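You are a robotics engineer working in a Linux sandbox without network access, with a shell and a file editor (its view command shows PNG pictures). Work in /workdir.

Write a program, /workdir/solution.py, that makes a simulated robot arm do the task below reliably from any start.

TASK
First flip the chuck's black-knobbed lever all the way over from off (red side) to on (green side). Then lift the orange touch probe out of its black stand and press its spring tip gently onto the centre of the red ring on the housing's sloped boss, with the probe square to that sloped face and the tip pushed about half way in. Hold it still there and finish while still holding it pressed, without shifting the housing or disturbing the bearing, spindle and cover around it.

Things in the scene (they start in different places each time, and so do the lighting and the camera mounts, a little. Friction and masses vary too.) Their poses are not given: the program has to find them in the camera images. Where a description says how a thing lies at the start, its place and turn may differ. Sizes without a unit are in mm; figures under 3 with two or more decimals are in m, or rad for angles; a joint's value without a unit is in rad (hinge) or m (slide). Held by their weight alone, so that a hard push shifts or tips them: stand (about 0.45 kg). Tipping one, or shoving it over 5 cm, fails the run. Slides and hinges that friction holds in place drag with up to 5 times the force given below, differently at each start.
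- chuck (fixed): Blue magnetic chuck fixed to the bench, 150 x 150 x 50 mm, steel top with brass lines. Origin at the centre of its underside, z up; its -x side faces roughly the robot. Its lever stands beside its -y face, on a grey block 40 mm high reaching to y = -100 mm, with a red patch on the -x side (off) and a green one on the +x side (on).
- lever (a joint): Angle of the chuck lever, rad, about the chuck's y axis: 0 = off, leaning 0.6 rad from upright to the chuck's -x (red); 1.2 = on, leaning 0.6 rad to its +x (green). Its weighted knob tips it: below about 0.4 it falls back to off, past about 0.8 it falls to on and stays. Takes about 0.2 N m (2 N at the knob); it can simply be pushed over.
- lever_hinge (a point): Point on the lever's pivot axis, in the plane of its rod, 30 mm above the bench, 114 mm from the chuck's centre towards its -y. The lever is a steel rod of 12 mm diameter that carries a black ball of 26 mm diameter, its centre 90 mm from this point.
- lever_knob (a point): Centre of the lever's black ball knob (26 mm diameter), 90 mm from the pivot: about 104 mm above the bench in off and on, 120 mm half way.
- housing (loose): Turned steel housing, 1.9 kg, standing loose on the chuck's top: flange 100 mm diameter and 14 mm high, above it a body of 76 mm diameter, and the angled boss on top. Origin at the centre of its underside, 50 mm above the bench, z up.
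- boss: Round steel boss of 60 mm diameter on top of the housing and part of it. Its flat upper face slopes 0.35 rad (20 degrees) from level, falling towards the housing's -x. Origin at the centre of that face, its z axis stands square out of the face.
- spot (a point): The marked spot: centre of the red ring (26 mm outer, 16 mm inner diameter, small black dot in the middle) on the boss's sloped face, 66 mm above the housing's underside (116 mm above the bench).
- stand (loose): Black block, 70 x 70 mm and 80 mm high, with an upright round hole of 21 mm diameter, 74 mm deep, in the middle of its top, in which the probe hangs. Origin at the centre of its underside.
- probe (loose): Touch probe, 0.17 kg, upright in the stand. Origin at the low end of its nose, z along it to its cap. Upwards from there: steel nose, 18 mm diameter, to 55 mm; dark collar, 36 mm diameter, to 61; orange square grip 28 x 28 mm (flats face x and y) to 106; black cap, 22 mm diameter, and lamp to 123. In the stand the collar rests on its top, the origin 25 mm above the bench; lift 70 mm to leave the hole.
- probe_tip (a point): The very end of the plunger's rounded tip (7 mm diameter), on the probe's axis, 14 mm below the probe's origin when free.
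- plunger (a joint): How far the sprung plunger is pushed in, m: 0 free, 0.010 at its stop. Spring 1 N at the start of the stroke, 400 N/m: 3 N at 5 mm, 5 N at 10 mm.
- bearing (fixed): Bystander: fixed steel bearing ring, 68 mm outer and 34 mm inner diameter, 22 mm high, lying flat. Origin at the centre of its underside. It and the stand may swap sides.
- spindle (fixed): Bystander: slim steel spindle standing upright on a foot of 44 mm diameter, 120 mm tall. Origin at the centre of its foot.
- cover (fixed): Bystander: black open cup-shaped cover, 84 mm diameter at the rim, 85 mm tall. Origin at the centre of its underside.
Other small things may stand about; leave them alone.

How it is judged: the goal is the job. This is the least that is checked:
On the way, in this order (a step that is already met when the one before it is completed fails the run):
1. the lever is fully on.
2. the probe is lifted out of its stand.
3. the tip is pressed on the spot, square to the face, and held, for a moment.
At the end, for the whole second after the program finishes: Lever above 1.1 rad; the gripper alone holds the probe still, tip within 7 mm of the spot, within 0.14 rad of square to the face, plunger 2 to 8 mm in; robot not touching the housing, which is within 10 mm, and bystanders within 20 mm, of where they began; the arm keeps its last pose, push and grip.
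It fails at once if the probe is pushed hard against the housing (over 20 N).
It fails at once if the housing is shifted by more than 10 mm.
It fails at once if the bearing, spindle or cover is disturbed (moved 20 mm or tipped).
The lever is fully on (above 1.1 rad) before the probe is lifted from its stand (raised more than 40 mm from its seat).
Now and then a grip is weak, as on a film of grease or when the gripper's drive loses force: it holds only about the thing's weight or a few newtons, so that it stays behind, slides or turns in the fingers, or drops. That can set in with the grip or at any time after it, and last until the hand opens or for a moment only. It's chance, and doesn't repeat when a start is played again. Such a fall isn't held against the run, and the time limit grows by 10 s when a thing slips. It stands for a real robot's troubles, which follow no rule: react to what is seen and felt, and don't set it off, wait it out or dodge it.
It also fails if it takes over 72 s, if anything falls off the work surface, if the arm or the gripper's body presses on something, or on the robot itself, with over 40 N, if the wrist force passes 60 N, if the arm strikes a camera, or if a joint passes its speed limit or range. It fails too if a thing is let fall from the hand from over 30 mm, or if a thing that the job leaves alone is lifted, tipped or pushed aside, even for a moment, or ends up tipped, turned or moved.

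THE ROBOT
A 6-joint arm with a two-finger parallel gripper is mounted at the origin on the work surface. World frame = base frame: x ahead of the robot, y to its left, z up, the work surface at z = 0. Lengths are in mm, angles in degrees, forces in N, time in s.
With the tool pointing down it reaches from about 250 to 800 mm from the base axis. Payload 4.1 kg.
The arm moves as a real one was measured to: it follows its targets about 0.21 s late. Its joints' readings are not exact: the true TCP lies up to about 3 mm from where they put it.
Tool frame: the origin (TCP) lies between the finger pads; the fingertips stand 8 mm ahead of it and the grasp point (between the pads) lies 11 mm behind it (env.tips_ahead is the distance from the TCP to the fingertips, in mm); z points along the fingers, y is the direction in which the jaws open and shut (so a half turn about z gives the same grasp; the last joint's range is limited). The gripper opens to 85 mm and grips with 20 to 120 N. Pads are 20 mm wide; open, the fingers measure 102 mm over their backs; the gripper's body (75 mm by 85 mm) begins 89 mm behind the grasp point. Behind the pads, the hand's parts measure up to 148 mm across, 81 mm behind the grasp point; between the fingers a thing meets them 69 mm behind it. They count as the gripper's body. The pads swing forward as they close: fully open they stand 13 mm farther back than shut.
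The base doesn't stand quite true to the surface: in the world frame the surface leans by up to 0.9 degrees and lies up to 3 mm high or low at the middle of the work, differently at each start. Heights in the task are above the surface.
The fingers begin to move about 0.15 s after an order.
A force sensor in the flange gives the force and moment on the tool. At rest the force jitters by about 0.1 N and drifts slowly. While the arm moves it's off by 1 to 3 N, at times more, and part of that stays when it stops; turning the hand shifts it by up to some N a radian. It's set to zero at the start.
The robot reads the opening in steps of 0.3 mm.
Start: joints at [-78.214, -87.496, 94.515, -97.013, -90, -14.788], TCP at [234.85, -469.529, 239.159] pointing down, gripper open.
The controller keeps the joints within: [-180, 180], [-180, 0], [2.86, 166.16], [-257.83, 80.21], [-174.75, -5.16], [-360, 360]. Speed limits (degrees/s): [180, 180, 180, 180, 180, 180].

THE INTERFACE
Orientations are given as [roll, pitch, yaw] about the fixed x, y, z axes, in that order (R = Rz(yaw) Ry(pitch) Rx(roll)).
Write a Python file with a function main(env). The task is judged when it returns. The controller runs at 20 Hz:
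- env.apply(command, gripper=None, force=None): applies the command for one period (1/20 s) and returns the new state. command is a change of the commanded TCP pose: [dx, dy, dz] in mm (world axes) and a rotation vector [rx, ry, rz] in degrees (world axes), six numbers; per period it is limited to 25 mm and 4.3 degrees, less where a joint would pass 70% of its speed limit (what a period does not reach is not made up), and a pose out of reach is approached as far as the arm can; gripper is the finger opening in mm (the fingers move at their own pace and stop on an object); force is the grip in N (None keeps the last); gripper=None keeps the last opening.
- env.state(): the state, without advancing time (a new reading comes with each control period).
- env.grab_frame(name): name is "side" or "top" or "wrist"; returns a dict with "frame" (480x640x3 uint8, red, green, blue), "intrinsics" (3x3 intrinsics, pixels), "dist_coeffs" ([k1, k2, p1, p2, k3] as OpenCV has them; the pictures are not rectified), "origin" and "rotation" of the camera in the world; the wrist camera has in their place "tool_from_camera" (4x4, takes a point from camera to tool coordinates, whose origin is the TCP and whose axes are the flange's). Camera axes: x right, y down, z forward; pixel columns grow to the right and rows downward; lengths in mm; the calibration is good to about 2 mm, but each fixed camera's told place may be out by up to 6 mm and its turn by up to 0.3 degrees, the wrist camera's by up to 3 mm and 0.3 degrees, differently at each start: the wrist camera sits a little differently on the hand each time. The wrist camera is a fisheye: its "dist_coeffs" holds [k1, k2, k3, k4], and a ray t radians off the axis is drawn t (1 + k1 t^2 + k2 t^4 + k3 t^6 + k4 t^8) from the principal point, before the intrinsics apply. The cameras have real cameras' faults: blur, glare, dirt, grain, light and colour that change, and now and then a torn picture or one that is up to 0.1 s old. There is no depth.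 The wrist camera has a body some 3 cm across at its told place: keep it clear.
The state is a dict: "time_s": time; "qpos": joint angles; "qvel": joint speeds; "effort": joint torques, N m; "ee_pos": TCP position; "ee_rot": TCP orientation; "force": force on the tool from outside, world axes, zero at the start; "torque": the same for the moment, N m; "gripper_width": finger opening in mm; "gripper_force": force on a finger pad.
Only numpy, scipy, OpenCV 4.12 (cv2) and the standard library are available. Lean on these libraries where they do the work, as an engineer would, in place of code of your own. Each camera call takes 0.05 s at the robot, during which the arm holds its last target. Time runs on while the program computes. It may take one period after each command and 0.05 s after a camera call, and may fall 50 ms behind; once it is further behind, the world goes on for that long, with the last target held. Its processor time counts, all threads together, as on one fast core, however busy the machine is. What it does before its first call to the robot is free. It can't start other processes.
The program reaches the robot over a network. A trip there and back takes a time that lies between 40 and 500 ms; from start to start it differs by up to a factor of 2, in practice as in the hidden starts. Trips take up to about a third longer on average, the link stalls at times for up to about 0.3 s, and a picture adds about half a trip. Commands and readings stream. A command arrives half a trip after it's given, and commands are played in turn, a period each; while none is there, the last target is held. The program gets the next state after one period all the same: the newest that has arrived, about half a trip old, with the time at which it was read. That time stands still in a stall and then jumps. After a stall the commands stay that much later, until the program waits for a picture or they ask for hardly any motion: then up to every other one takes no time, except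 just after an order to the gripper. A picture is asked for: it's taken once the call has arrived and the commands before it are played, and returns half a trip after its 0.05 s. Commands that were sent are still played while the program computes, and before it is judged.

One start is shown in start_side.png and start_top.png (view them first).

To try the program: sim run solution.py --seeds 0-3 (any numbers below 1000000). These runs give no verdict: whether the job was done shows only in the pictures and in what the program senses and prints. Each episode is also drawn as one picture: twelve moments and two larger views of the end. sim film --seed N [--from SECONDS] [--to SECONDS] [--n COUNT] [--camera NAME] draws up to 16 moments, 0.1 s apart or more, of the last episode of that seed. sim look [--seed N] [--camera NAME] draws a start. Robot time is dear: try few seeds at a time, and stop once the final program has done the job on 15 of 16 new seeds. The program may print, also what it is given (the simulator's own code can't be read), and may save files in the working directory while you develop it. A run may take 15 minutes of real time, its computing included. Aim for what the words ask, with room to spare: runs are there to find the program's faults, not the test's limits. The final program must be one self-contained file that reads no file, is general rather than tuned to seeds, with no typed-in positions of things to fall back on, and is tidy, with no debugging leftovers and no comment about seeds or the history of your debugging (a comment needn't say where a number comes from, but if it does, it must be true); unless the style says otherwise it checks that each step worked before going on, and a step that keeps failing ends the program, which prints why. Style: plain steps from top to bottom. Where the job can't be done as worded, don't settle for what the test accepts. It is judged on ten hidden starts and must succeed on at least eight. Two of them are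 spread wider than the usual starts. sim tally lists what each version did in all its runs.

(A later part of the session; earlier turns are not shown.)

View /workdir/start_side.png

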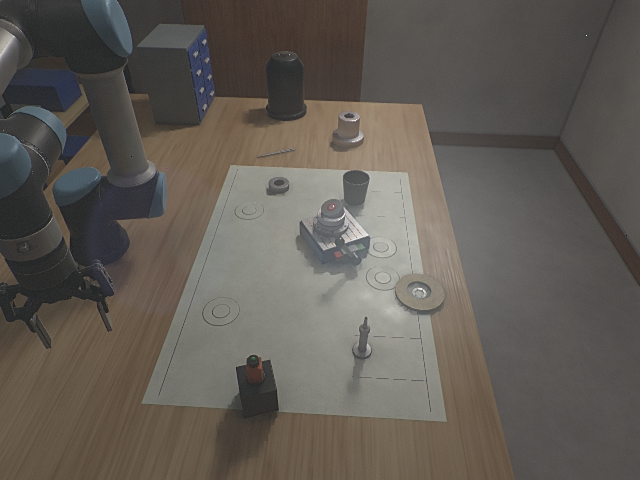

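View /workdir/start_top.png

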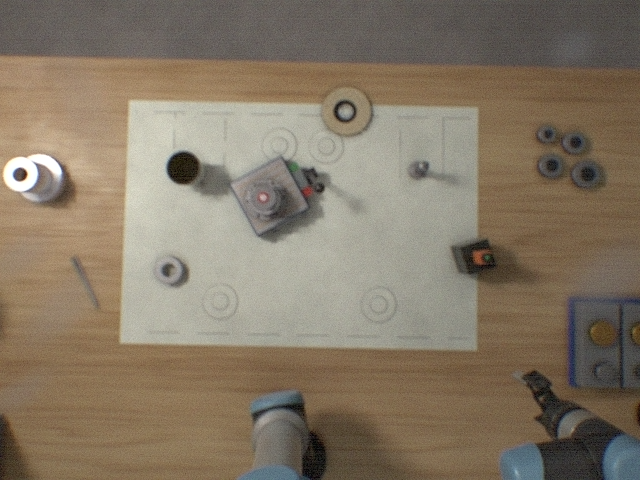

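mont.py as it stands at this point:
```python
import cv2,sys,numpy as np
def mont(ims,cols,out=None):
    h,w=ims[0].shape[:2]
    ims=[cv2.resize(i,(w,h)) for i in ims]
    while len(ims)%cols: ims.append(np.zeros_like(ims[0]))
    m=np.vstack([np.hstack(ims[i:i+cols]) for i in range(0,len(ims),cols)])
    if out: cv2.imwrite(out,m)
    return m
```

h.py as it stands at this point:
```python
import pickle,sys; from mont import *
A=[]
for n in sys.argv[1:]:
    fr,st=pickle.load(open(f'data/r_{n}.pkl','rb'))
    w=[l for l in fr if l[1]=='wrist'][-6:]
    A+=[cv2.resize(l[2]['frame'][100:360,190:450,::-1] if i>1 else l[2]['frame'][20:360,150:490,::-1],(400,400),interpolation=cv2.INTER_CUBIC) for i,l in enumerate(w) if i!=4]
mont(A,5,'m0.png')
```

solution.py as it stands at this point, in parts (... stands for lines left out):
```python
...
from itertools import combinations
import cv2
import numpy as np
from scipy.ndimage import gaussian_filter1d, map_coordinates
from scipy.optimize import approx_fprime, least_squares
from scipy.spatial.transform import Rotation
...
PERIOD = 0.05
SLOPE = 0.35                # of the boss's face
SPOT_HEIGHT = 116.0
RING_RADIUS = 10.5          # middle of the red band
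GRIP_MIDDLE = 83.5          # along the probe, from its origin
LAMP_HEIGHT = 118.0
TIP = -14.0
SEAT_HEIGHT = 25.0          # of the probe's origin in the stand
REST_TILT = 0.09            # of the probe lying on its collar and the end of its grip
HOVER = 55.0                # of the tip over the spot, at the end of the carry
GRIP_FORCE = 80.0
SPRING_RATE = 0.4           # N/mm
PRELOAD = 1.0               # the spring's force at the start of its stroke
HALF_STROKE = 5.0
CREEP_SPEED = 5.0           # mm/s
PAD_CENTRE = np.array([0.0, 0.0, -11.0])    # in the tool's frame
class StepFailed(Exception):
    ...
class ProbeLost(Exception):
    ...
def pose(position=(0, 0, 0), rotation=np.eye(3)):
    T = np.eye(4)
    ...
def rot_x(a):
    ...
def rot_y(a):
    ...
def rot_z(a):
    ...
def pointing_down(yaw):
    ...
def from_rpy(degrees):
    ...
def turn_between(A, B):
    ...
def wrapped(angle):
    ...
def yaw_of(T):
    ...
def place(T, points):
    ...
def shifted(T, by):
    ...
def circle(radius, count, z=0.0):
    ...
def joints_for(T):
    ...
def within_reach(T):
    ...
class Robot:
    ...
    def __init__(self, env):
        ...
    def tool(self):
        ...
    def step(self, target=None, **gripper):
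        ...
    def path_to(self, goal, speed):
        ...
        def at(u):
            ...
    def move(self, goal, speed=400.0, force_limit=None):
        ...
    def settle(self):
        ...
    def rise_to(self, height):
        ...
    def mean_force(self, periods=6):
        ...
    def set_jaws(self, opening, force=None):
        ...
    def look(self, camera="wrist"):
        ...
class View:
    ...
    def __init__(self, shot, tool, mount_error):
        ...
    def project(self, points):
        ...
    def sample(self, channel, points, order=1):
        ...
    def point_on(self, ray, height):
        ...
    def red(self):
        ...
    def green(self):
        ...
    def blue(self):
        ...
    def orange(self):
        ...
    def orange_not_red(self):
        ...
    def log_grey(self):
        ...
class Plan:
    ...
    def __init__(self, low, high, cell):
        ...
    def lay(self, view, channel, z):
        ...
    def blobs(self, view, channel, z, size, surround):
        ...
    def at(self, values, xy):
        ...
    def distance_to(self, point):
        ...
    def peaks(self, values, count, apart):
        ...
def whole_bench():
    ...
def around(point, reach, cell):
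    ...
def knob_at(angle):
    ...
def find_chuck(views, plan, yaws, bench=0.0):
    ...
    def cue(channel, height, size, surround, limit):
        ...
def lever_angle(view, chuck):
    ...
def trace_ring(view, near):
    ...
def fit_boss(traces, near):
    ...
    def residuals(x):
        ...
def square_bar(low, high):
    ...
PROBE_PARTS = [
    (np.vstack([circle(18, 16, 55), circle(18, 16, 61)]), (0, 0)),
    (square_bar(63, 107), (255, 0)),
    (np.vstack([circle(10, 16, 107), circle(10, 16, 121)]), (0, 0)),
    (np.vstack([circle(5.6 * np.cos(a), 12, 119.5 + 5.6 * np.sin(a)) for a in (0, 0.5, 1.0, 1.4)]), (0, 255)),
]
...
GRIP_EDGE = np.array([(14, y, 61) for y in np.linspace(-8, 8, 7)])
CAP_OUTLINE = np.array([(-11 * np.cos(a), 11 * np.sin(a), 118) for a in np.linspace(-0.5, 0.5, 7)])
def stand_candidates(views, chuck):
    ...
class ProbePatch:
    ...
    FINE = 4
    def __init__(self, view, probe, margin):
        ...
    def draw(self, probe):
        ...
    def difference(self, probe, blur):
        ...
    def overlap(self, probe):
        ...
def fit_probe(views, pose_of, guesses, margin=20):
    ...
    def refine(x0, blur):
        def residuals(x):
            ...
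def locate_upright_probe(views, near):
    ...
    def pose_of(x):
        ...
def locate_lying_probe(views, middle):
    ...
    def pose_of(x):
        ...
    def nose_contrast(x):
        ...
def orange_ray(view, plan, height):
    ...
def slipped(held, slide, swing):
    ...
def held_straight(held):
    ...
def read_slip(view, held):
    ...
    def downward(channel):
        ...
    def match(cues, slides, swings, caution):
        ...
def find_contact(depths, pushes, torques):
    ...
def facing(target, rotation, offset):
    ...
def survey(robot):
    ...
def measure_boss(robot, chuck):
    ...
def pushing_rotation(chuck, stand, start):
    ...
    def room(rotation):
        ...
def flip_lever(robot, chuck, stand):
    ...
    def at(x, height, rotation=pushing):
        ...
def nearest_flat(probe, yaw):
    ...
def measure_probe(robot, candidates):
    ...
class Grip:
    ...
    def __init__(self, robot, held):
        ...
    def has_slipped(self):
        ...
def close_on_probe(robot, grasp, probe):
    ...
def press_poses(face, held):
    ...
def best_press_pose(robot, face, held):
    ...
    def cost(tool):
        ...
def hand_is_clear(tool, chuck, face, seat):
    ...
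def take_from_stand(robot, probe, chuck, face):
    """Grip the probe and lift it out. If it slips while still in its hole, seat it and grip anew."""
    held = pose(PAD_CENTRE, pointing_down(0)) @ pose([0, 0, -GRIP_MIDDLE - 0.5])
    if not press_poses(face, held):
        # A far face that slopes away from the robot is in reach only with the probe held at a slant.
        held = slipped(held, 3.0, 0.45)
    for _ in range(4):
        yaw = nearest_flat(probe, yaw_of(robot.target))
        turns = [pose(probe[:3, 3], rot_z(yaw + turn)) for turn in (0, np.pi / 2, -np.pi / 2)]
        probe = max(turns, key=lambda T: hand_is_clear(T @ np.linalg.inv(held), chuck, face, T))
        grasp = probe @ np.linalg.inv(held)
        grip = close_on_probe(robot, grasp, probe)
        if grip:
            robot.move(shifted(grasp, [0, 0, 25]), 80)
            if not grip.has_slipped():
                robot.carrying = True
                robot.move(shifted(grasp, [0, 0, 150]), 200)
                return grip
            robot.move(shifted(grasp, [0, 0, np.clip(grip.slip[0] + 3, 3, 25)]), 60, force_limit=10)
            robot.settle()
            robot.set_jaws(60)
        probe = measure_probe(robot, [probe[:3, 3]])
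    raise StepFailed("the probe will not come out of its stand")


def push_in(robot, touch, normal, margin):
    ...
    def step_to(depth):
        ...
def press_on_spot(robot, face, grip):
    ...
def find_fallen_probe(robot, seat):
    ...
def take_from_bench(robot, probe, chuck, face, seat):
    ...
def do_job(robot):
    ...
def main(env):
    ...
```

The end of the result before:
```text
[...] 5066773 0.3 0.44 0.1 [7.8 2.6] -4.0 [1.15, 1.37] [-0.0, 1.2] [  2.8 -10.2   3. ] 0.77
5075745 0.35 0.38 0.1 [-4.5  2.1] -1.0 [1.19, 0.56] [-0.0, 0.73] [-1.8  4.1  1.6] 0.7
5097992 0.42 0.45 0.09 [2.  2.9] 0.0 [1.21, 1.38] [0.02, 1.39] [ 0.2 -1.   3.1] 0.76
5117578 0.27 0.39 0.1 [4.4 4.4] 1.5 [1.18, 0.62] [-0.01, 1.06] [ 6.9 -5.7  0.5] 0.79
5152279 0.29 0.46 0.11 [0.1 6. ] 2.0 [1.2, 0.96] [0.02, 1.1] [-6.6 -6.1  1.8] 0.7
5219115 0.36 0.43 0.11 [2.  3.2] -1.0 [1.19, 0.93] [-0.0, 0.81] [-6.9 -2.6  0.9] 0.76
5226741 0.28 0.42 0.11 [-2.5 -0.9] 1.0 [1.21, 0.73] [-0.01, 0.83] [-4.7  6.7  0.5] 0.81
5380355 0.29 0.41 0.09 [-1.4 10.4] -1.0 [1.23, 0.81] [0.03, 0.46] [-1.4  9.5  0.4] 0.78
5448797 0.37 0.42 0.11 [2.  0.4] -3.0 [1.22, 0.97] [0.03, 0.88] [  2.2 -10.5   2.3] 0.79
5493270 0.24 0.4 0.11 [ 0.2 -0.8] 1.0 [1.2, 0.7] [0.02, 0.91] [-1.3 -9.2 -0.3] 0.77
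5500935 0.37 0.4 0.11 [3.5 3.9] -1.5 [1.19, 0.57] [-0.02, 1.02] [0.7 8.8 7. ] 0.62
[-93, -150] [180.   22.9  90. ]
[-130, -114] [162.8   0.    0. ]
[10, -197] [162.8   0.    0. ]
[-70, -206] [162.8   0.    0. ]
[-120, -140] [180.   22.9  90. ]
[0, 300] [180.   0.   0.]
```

```bash
cd /workdir; cat solution.py harness.py > dev.py
cat > inj2.py <<'E'

_apply0=_Env.apply
def _apply(s,c,**k):
    st=s.e.state(); d=s.__dict__
    if 'n' not in d and 20<st['gripper_width']<30 and st['gripper_force']>30 and st['ee_pos'][2]>_Z: s.n=0; print('INJECT',st['time_s'],st['ee_pos'])
    if 'n' in d and s.n<=_N: k={'gripper':_W if s.n<_N else 0}; s.n+=1
    return _apply0(s,c,**k)
_Env.apply=_apply
E
(cat dev.py inj2.py; echo "_Z,_N,_W=128,5,38") > dev_hole.py
(cat dev.py inj2.py; echo "_Z,_N,_W=235,2,28.5") > dev_slide.py
(sed 's/if not press_poses(face, held):/if True:/' dev.py) > dev_slant.py
sim run dev.py --seeds 114,129; sim run dev_hole.py --seeds 100; sim run dev_slide.py --seeds 102; sim run dev_slant.py --seeds 123
```

```text
seed 114: ran (34.23 s, 0.39 s of it while the program computed)
  peaks (forces smoothed over 0.04 s; joint_speed as a share of its limit): {'wrist_N': 11.05, 'joint_speed': 0.48}
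  printed:
    The spot is at [ 508.5 -107.3  112.8], the housing turned by 0.06 rad.
    The lever is seen at 1.20 rad.
    The probe stands at [ 433.1 -284.9   22.5].
    The tip touched +0.0 mm from the expected depth and pushes with 2.6 N.
    Done: the lever is on and the probe is held pressed on the spot.
    data/r_5267761.pkl
seed 129: ran (53.49 s, 0.48 s of it while the program computed)
  peaks (forces smoothed over 0.04 s; joint_speed as a share of its limit): {'wrist_N': 8.6, 'joint_speed': 0.39}
  printed:
    The spot is at [607.4 -46.5 116.9], the housing turned by 0.01 rad.
    The lever is seen at 1.18 rad.
    The probe stands at [ 636.3 -265.    23.6].
    The grip on the probe is not firm.
    The probe stands at [ 636.2 -264.8   24.6].
    The tip touched -0.1 mm from the expected depth and pushes with 3.1 N.
    The probe has slid -1 mm and swung 0.06 rad in the fingers.
    The probe has slid 0 mm and swung 0.03 rad in the fingers.
    The tip touched +0.4 mm from the expected depth and pushes with 2.8 N.
    Done: the lever is on and the probe is held pressed on the spot.
    data/r_5204194.pkl
seed 114 drawn, picture: /workdir/pics/film_25_114.png
seed 129 drawn, picture: /workdir/pics/film_25_129.png
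2 run
seed 100: ran (43.89 s, 0.45 s of it while the program computed)
  peaks (forces smoothed over 0.04 s; joint_speed as a share of its limit): {'wrist_N': 8.32, 'joint_speed': 0.39}
  printed:
    The spot is at [652.  -19.4 114.2], the housing turned by 0.34 rad.
    The lever is seen at 1.20 rad.
    The probe stands at [595.9 233.7  23.3].
    INJECT 21.8833 [595.66 233.71 128.68]
    The probe is lost: the fingers have shut on nothing.
    The probe stands at [595.  234.2  22.8].
    The tip touched +0.3 mm from the expected depth and pushes with 3.2 N.
    Done: the lever is on and the probe is held pressed on the spot.
    data/r_5369012.pkl
seed 100 drawn, picture: /workdir/pics/film_26_100.png
1 run
seed 102: ran (35.91 s, 0.32 s of it while the program computed)
  peaks (forces smoothed over 0.04 s; joint_speed as a share of its limit): {'wrist_N': 8.6, 'joint_speed': 0.38}
  printed:
    The spot is at [479.   66.2 113.4], the housing turned by 0.08 rad.
    The lever is seen at 1.19 rad.
    The probe stands at [ 509.9 -269.9   17.9].
    INJECT 22.8917 [ 510.   -269.73  236.01]
    The probe has slid 35 mm and swung -0.00 rad in the fingers.
    The tip touched +1.4 mm from the expected depth and pushes with 2.8 N.
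    Done: the lever is on and the probe is held pressed on the spot.
    data/r_5086510.pkl
seed 102 drawn, picture: /workdir/pics/film_27_102.png
1 run
seed 123: ran (36.21 s, 0.38 s of it while the program computed)
  peaks (forces smoothed over 0.04 s; joint_speed as a share of its limit): {'wrist_N': 7.86, 'joint_speed': 0.42}
  printed:
    The spot is at [576.7  13.7 117.9], the housing turned by -0.78 rad.
    The lever is seen at 1.21 rad.
    The probe stands at [ 487.3 -234.9   27.3].
    The tip touched -1.7 mm from the expected depth and pushes with 3.6 N.
    Done: the lever is on and the probe is held pressed on the spot.
    data/r_5250337.pkl
seed 123 drawn, picture: /workdir/pics/film_28_123.png
1 run
```

```bash
cd /workdir; cat > fin.py <<'E'
import pickle,sys; from mont import *
A=[]
for n in sys.argv[2:]:
    fr,st=pickle.load(open(f'data/r_{n}.pkl','rb')); w=[l for l in fr if l[1]=='wrist' and 20<l[3]['gripper_width']<30]
    k=int(sys.argv[1])
    for l in w[-k:]:
        im=l[2]['frame'][185:335,255:405,::-1].astype(float); im=np.clip(im*200/np.percentile(im,95),0,255).astype(np.uint8)
        im=cv2.resize(im,(450,450),interpolation=cv2.INTER_CUBIC); cv2.putText(im,f"{n} {l[3]['time_s']:.1f} F{l[3]['gripper_force']:.0f} w{l[3]['gripper_width']:.1f}",(5,20),0,.6,(0,255,255),2); A.append(im)
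mont(A,4,'m0.png')
E
python3 fin.py 12 5204194; cp m0.png m1.png; python3 fin.py 1 5267761 5369012 5086510 5250337; sim film --seed 114 --from 8.5 --to 13 --n 8 --camera side
```

View /workdir/m1.png

View /workdir/m0.png

```text
picture: /workdir/pics/part_1_114.png
```

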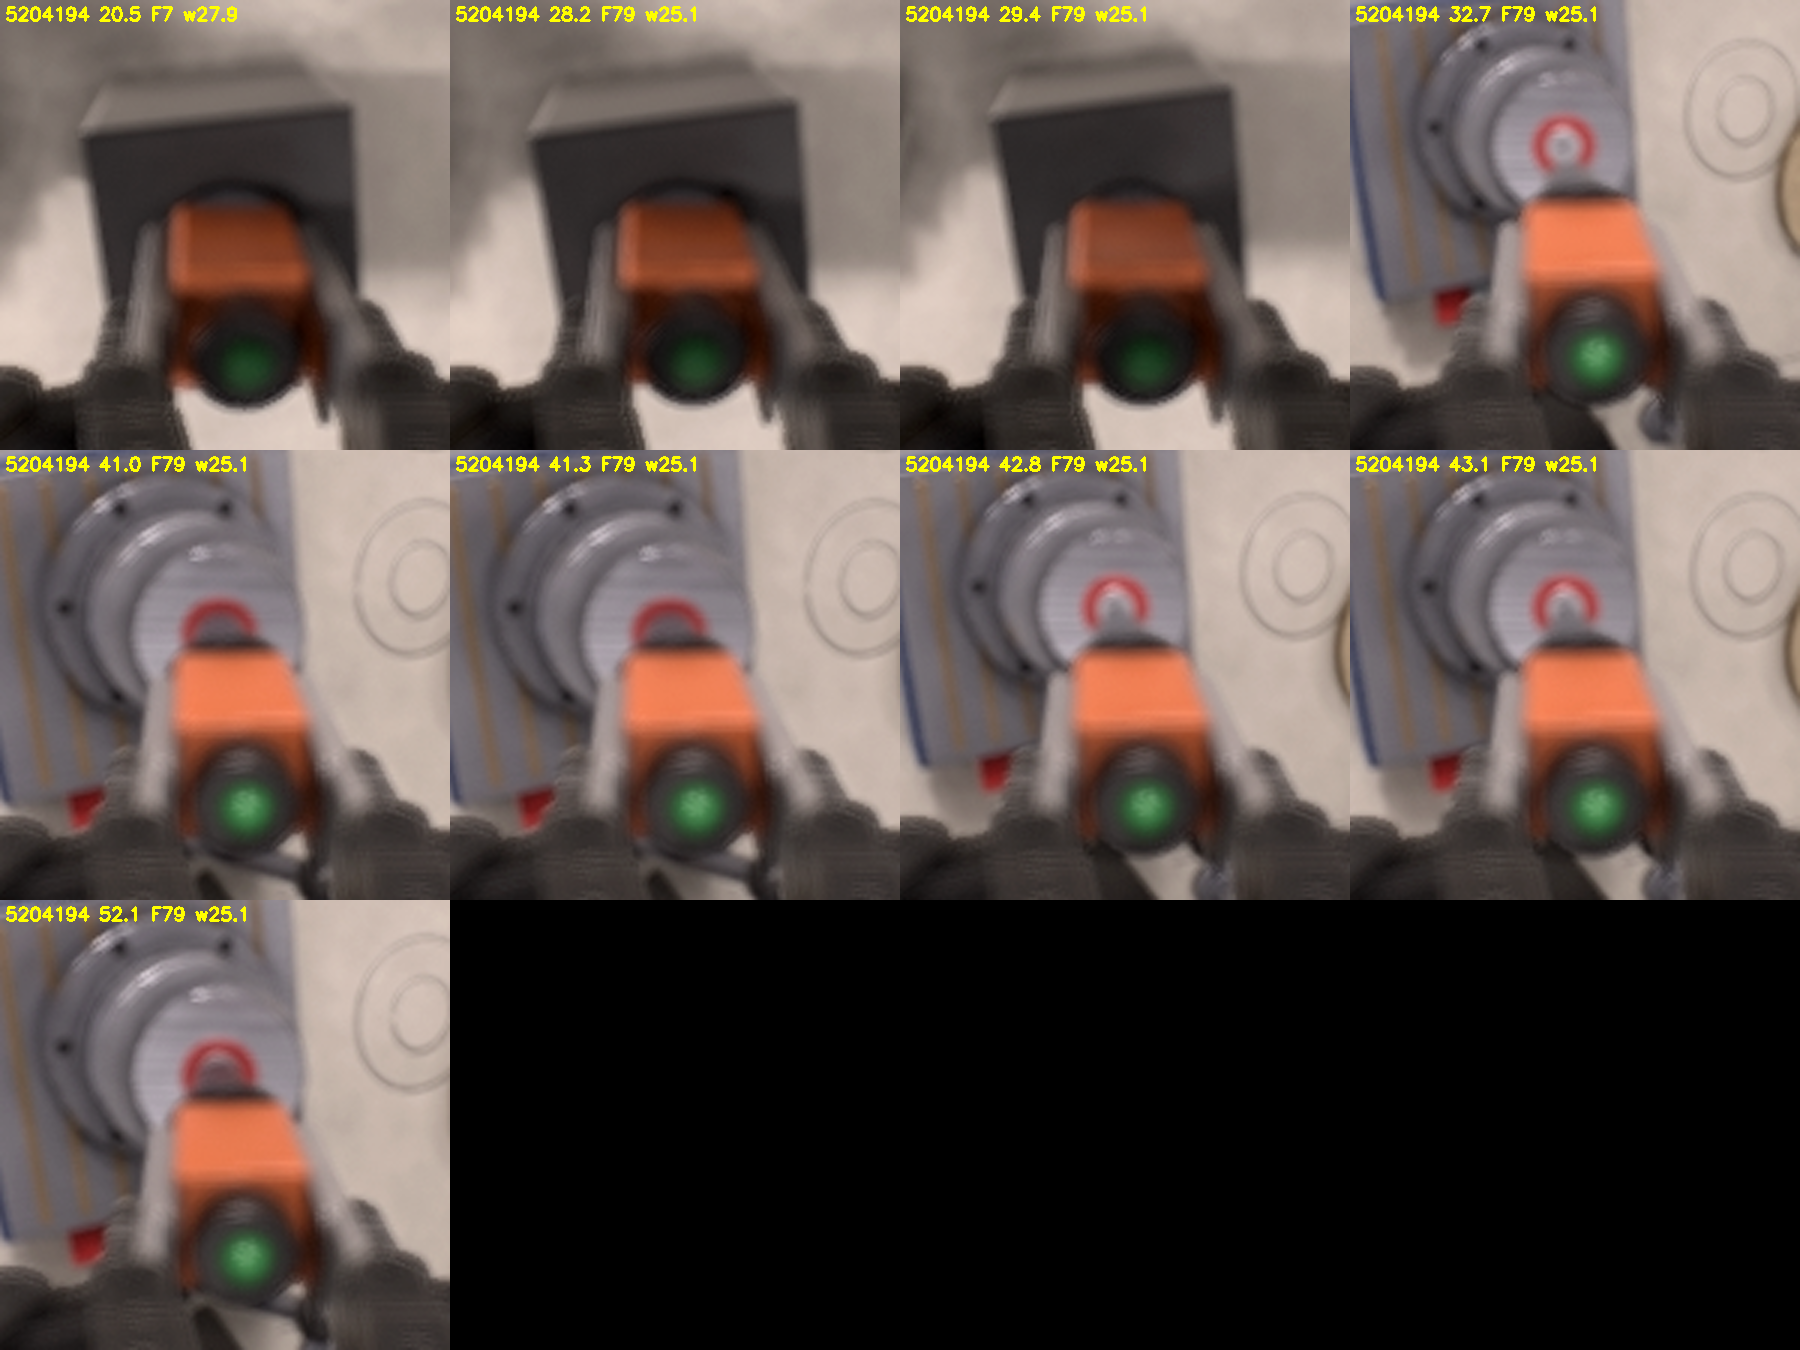

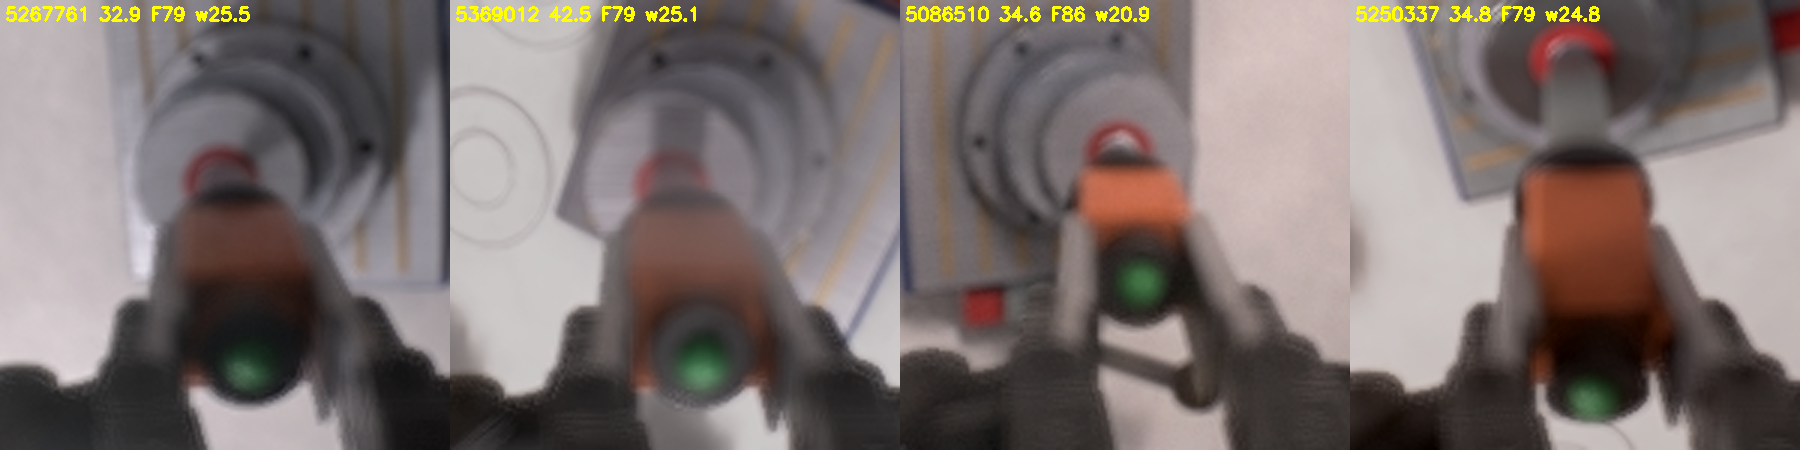

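```bash
cd /workdir; cat > t8.py <<'E'
import pickle,glob,time,os; import solution as S; from solution import *
np.set_printoptions(precision=2,suppress=True,linewidth=170)
def V(l,m=np.zeros(3)): return View(l[2],pose(l[3]['ee_pos'],from_rpy(l[3]['ee_rot'])),m)
H=pose([0,0,-10.5],pointing_down(0))@pose([0,0,-GRIP_MIDDLE]); D=[]
for f in sorted(glob.glob('data/r_*')):
    if '5250337' in f: continue
    fr,st=pickle.load(open(f,'rb')); G=[V(l) for l in fr if l[1]=='wrist' and 24.5<l[3]['gripper_width']<26]
    if '5369012' in f: G=G[2:]
    if len(G)>1: D.append((f[7:14],G,[read_slip(v,H) for v in G[:1]][0]))
def grad(ch):
    b=cv2.GaussianBlur(ch,(0,0),.7); return cv2.Sobel(b,cv2.CV_32F,1,0)/8,cv2.Sobel(b,cv2.CV_32F,0,1)/8
d=np.arange(-5,5,.1)
for name,arc,pw,sg,ch in [('cur',.5,1,1,0),('w',1.,1,1,0),('wsq',1.,.5,1,0),('wsqabs',1.,.5,0,0),('w1.3sq',1.3,.5,1,0),('.8sq',.8,.5,1,0),('wlog',1.,1,1,1),('wlogsq',1,.5,1,1),('wlogsqabs',1.2,.5,0,1)]:
    out=[];fl=[]
    for n,G,x in D:
        a=np.linspace(-arc,arc,13); P=np.c_[-11*np.cos(a),11*np.sin(a),0*a+118]; r=[]
        for v in G:
            gx,gy=grad(np.log(v.r+v.b+.1) if ch else np.sqrt(v.r+v.b)); W=place(v.tool@slipped(H,*x),P[None]+d[:,None,None]*[1,0,0])
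            uv=v.project(W[50]); t=np.gradient(uv,axis=0); nn=np.c_[-t[:,1],t[:,0]]/np.linalg.norm(t,axis=1)[:,None]; nn*=np.sign(nn[6,1])
            g=v.sample(gx,W,3)*nn[:,0]+v.sample(gy,W,3)*nn[:,1]; g=(g.clip(0) if sg else abs(g))**pw
            r.append(d[g.mean(1).argmax()])
        e=np.array(r[1:])-r[0]; out+=list(e)
        if abs(e).max()>.8: fl.append((n,e))
    print(name,np.std(out).round(2),fl)
for name,fn in (('rrb',lambda s:2*s.r-s.b),('rb',lambda s:s.r-s.b),('sq',lambda s:np.sqrt(s.r)*2-np.sqrt(s.b)),('sqr',lambda s:np.sqrt(s.r)),('rg',lambda s:s.r-s.g),('3',lambda s:3*s.r-2*s.b)):
    out=[];fl=[]
    for n,G,x in D:
        r=[d[v.sample(grad(fn(v))[1],place(v.tool@slipped(H,*x),GRIP_EDGE[None]+d[:,None,None]*[1,0,0]),3).mean(1).argmax()] for v in G]
        e=np.array(r[1:])-r[0]; out+=list(e)
        if abs(e).max()>.8: fl.append((n,e))
    print(name,np.mean(out).round(2),np.std(out).round(2),fl)
E
OMP_NUM_THREADS=1 python3 t8.py
```

View /workdir/pics/part_1_114.png

```text
cur 0.89 [('5204194', array([ 0. , -0.1, -4.3, -4.4, -0.3, -0.3, -1.8]))]
w 0.31 [('5117578', array([-0.1, -0.6, -1. ]))]
wsq 0.4 [('5117578', array([-0.2, -0.6, -1. ])), ('5204194', array([ 0. , -0.1, -0.2, -1.6, -0.2, -0.2, -0.8]))]
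wsqabs 0.42 [('5117578', array([-0.2, -0.6, -1. ])), ('5380355', array([ 0.1, -0.7, -2. ]))]
w1.3sq 0.48 [('5050508', array([-0.3, -0.9, -0.9])), ('5117578', array([-0.2, -0.8, -1.2])), ('5204194', array([ 0. ,  0. , -1.6, -1.6, -0.1, -0.1, -0.7]))]
.8sq 0.48 [('5117578', array([-0.1, -0.6, -0.9])), ('5204194', array([ 0. ,  0. , -1.9, -1.9, -0.4, -0.4, -0.9]))]
wlog 0.38 [('5050508', array([-0.1, -1. , -1. ])), ('5117578', array([-0.1, -0.7, -1.1])), ('5204194', array([ 0. , -0.2, -0.3, -0.3, -0.3, -0.4, -1. ]))]
wlogsq 0.48 [('5050508', array([-0.2, -1. , -1. ])), ('5117578', array([-0.1, -0.8, -1.2])), ('5204194', array([ 0. , -0.2, -0.4, -2. , -0.4, -0.4, -1. ]))]
wlogsqabs 1.14 [('5050508', array([-0.1, -1.2, -1.2])), ('5117578', array([-0.1, -0.8, -1.2])), ('5204194', array([ 0.1, -0.4, -4.2, -4.2, -0.7, -0.6, -5. ])), ('5380355', array([ 0.1,  0.2, -2.6]))]
rrb 0.12 0.37 []
rb 0.52 0.43 [('5075745', array([1. , 0.3, 0.3])), ('5204194', array([0.5, 1.5, 1.3, 1.3, 1.5, 1.5, 1.2])), ('5267761', array([0.4, 0.9, 0.8])), ('5369012', array([0.9, 1.1, 1. ]))]
sq 0.03 0.6 [('4875115', array([ 0.3,  0.3, -0.8, -1. ])), ('5050508', array([-0.6, -0.9, -1. ])), ('5097992', array([-0.1, -0.6, -0.9])), ('5204194', array([0.7, 1.1, 0.9, 1. , 1.1, 1.1, 0.9])), ('5380355', array([ 0.4, -0.9, -0.9])), ('5493270', array([ 0. , -0.7, -0.9]))]
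sqr -0.52 0.62 [('4875115', array([ 0.2,  0.2, -1.3, -1.3])), ('5050508', array([-1.3, -1.2, -1.3])), ('5097992', array([-0.2, -0.9, -1. ])), ('5117578', array([-1.2, -0.7, -0.7])), ('5152279', array([ 0.1, -1. , -0.9])), ('5204194', array([-0.4, -0.7, -0.9, -0.9, -0.7, -0.7, -0.9])), ('5267761', array([-0.3, -2.2, -1.8])), ('5380355', array([ 0.3, -1.1, -1. ])), ('5493270', array([-0.1, -1.3, -1.2]))]
rg 0.36 0.48 [('5075745', array([1. , 0.2, 0.2])), ('5204194', array([0.6, 1.4, 1.1, 1.1, 1.4, 1.3, 1. ]))]
3 0.22 0.37 [('5204194', array([0.5, 1. , 0.9, 0.8, 1. , 1. , 0.8]))]
```

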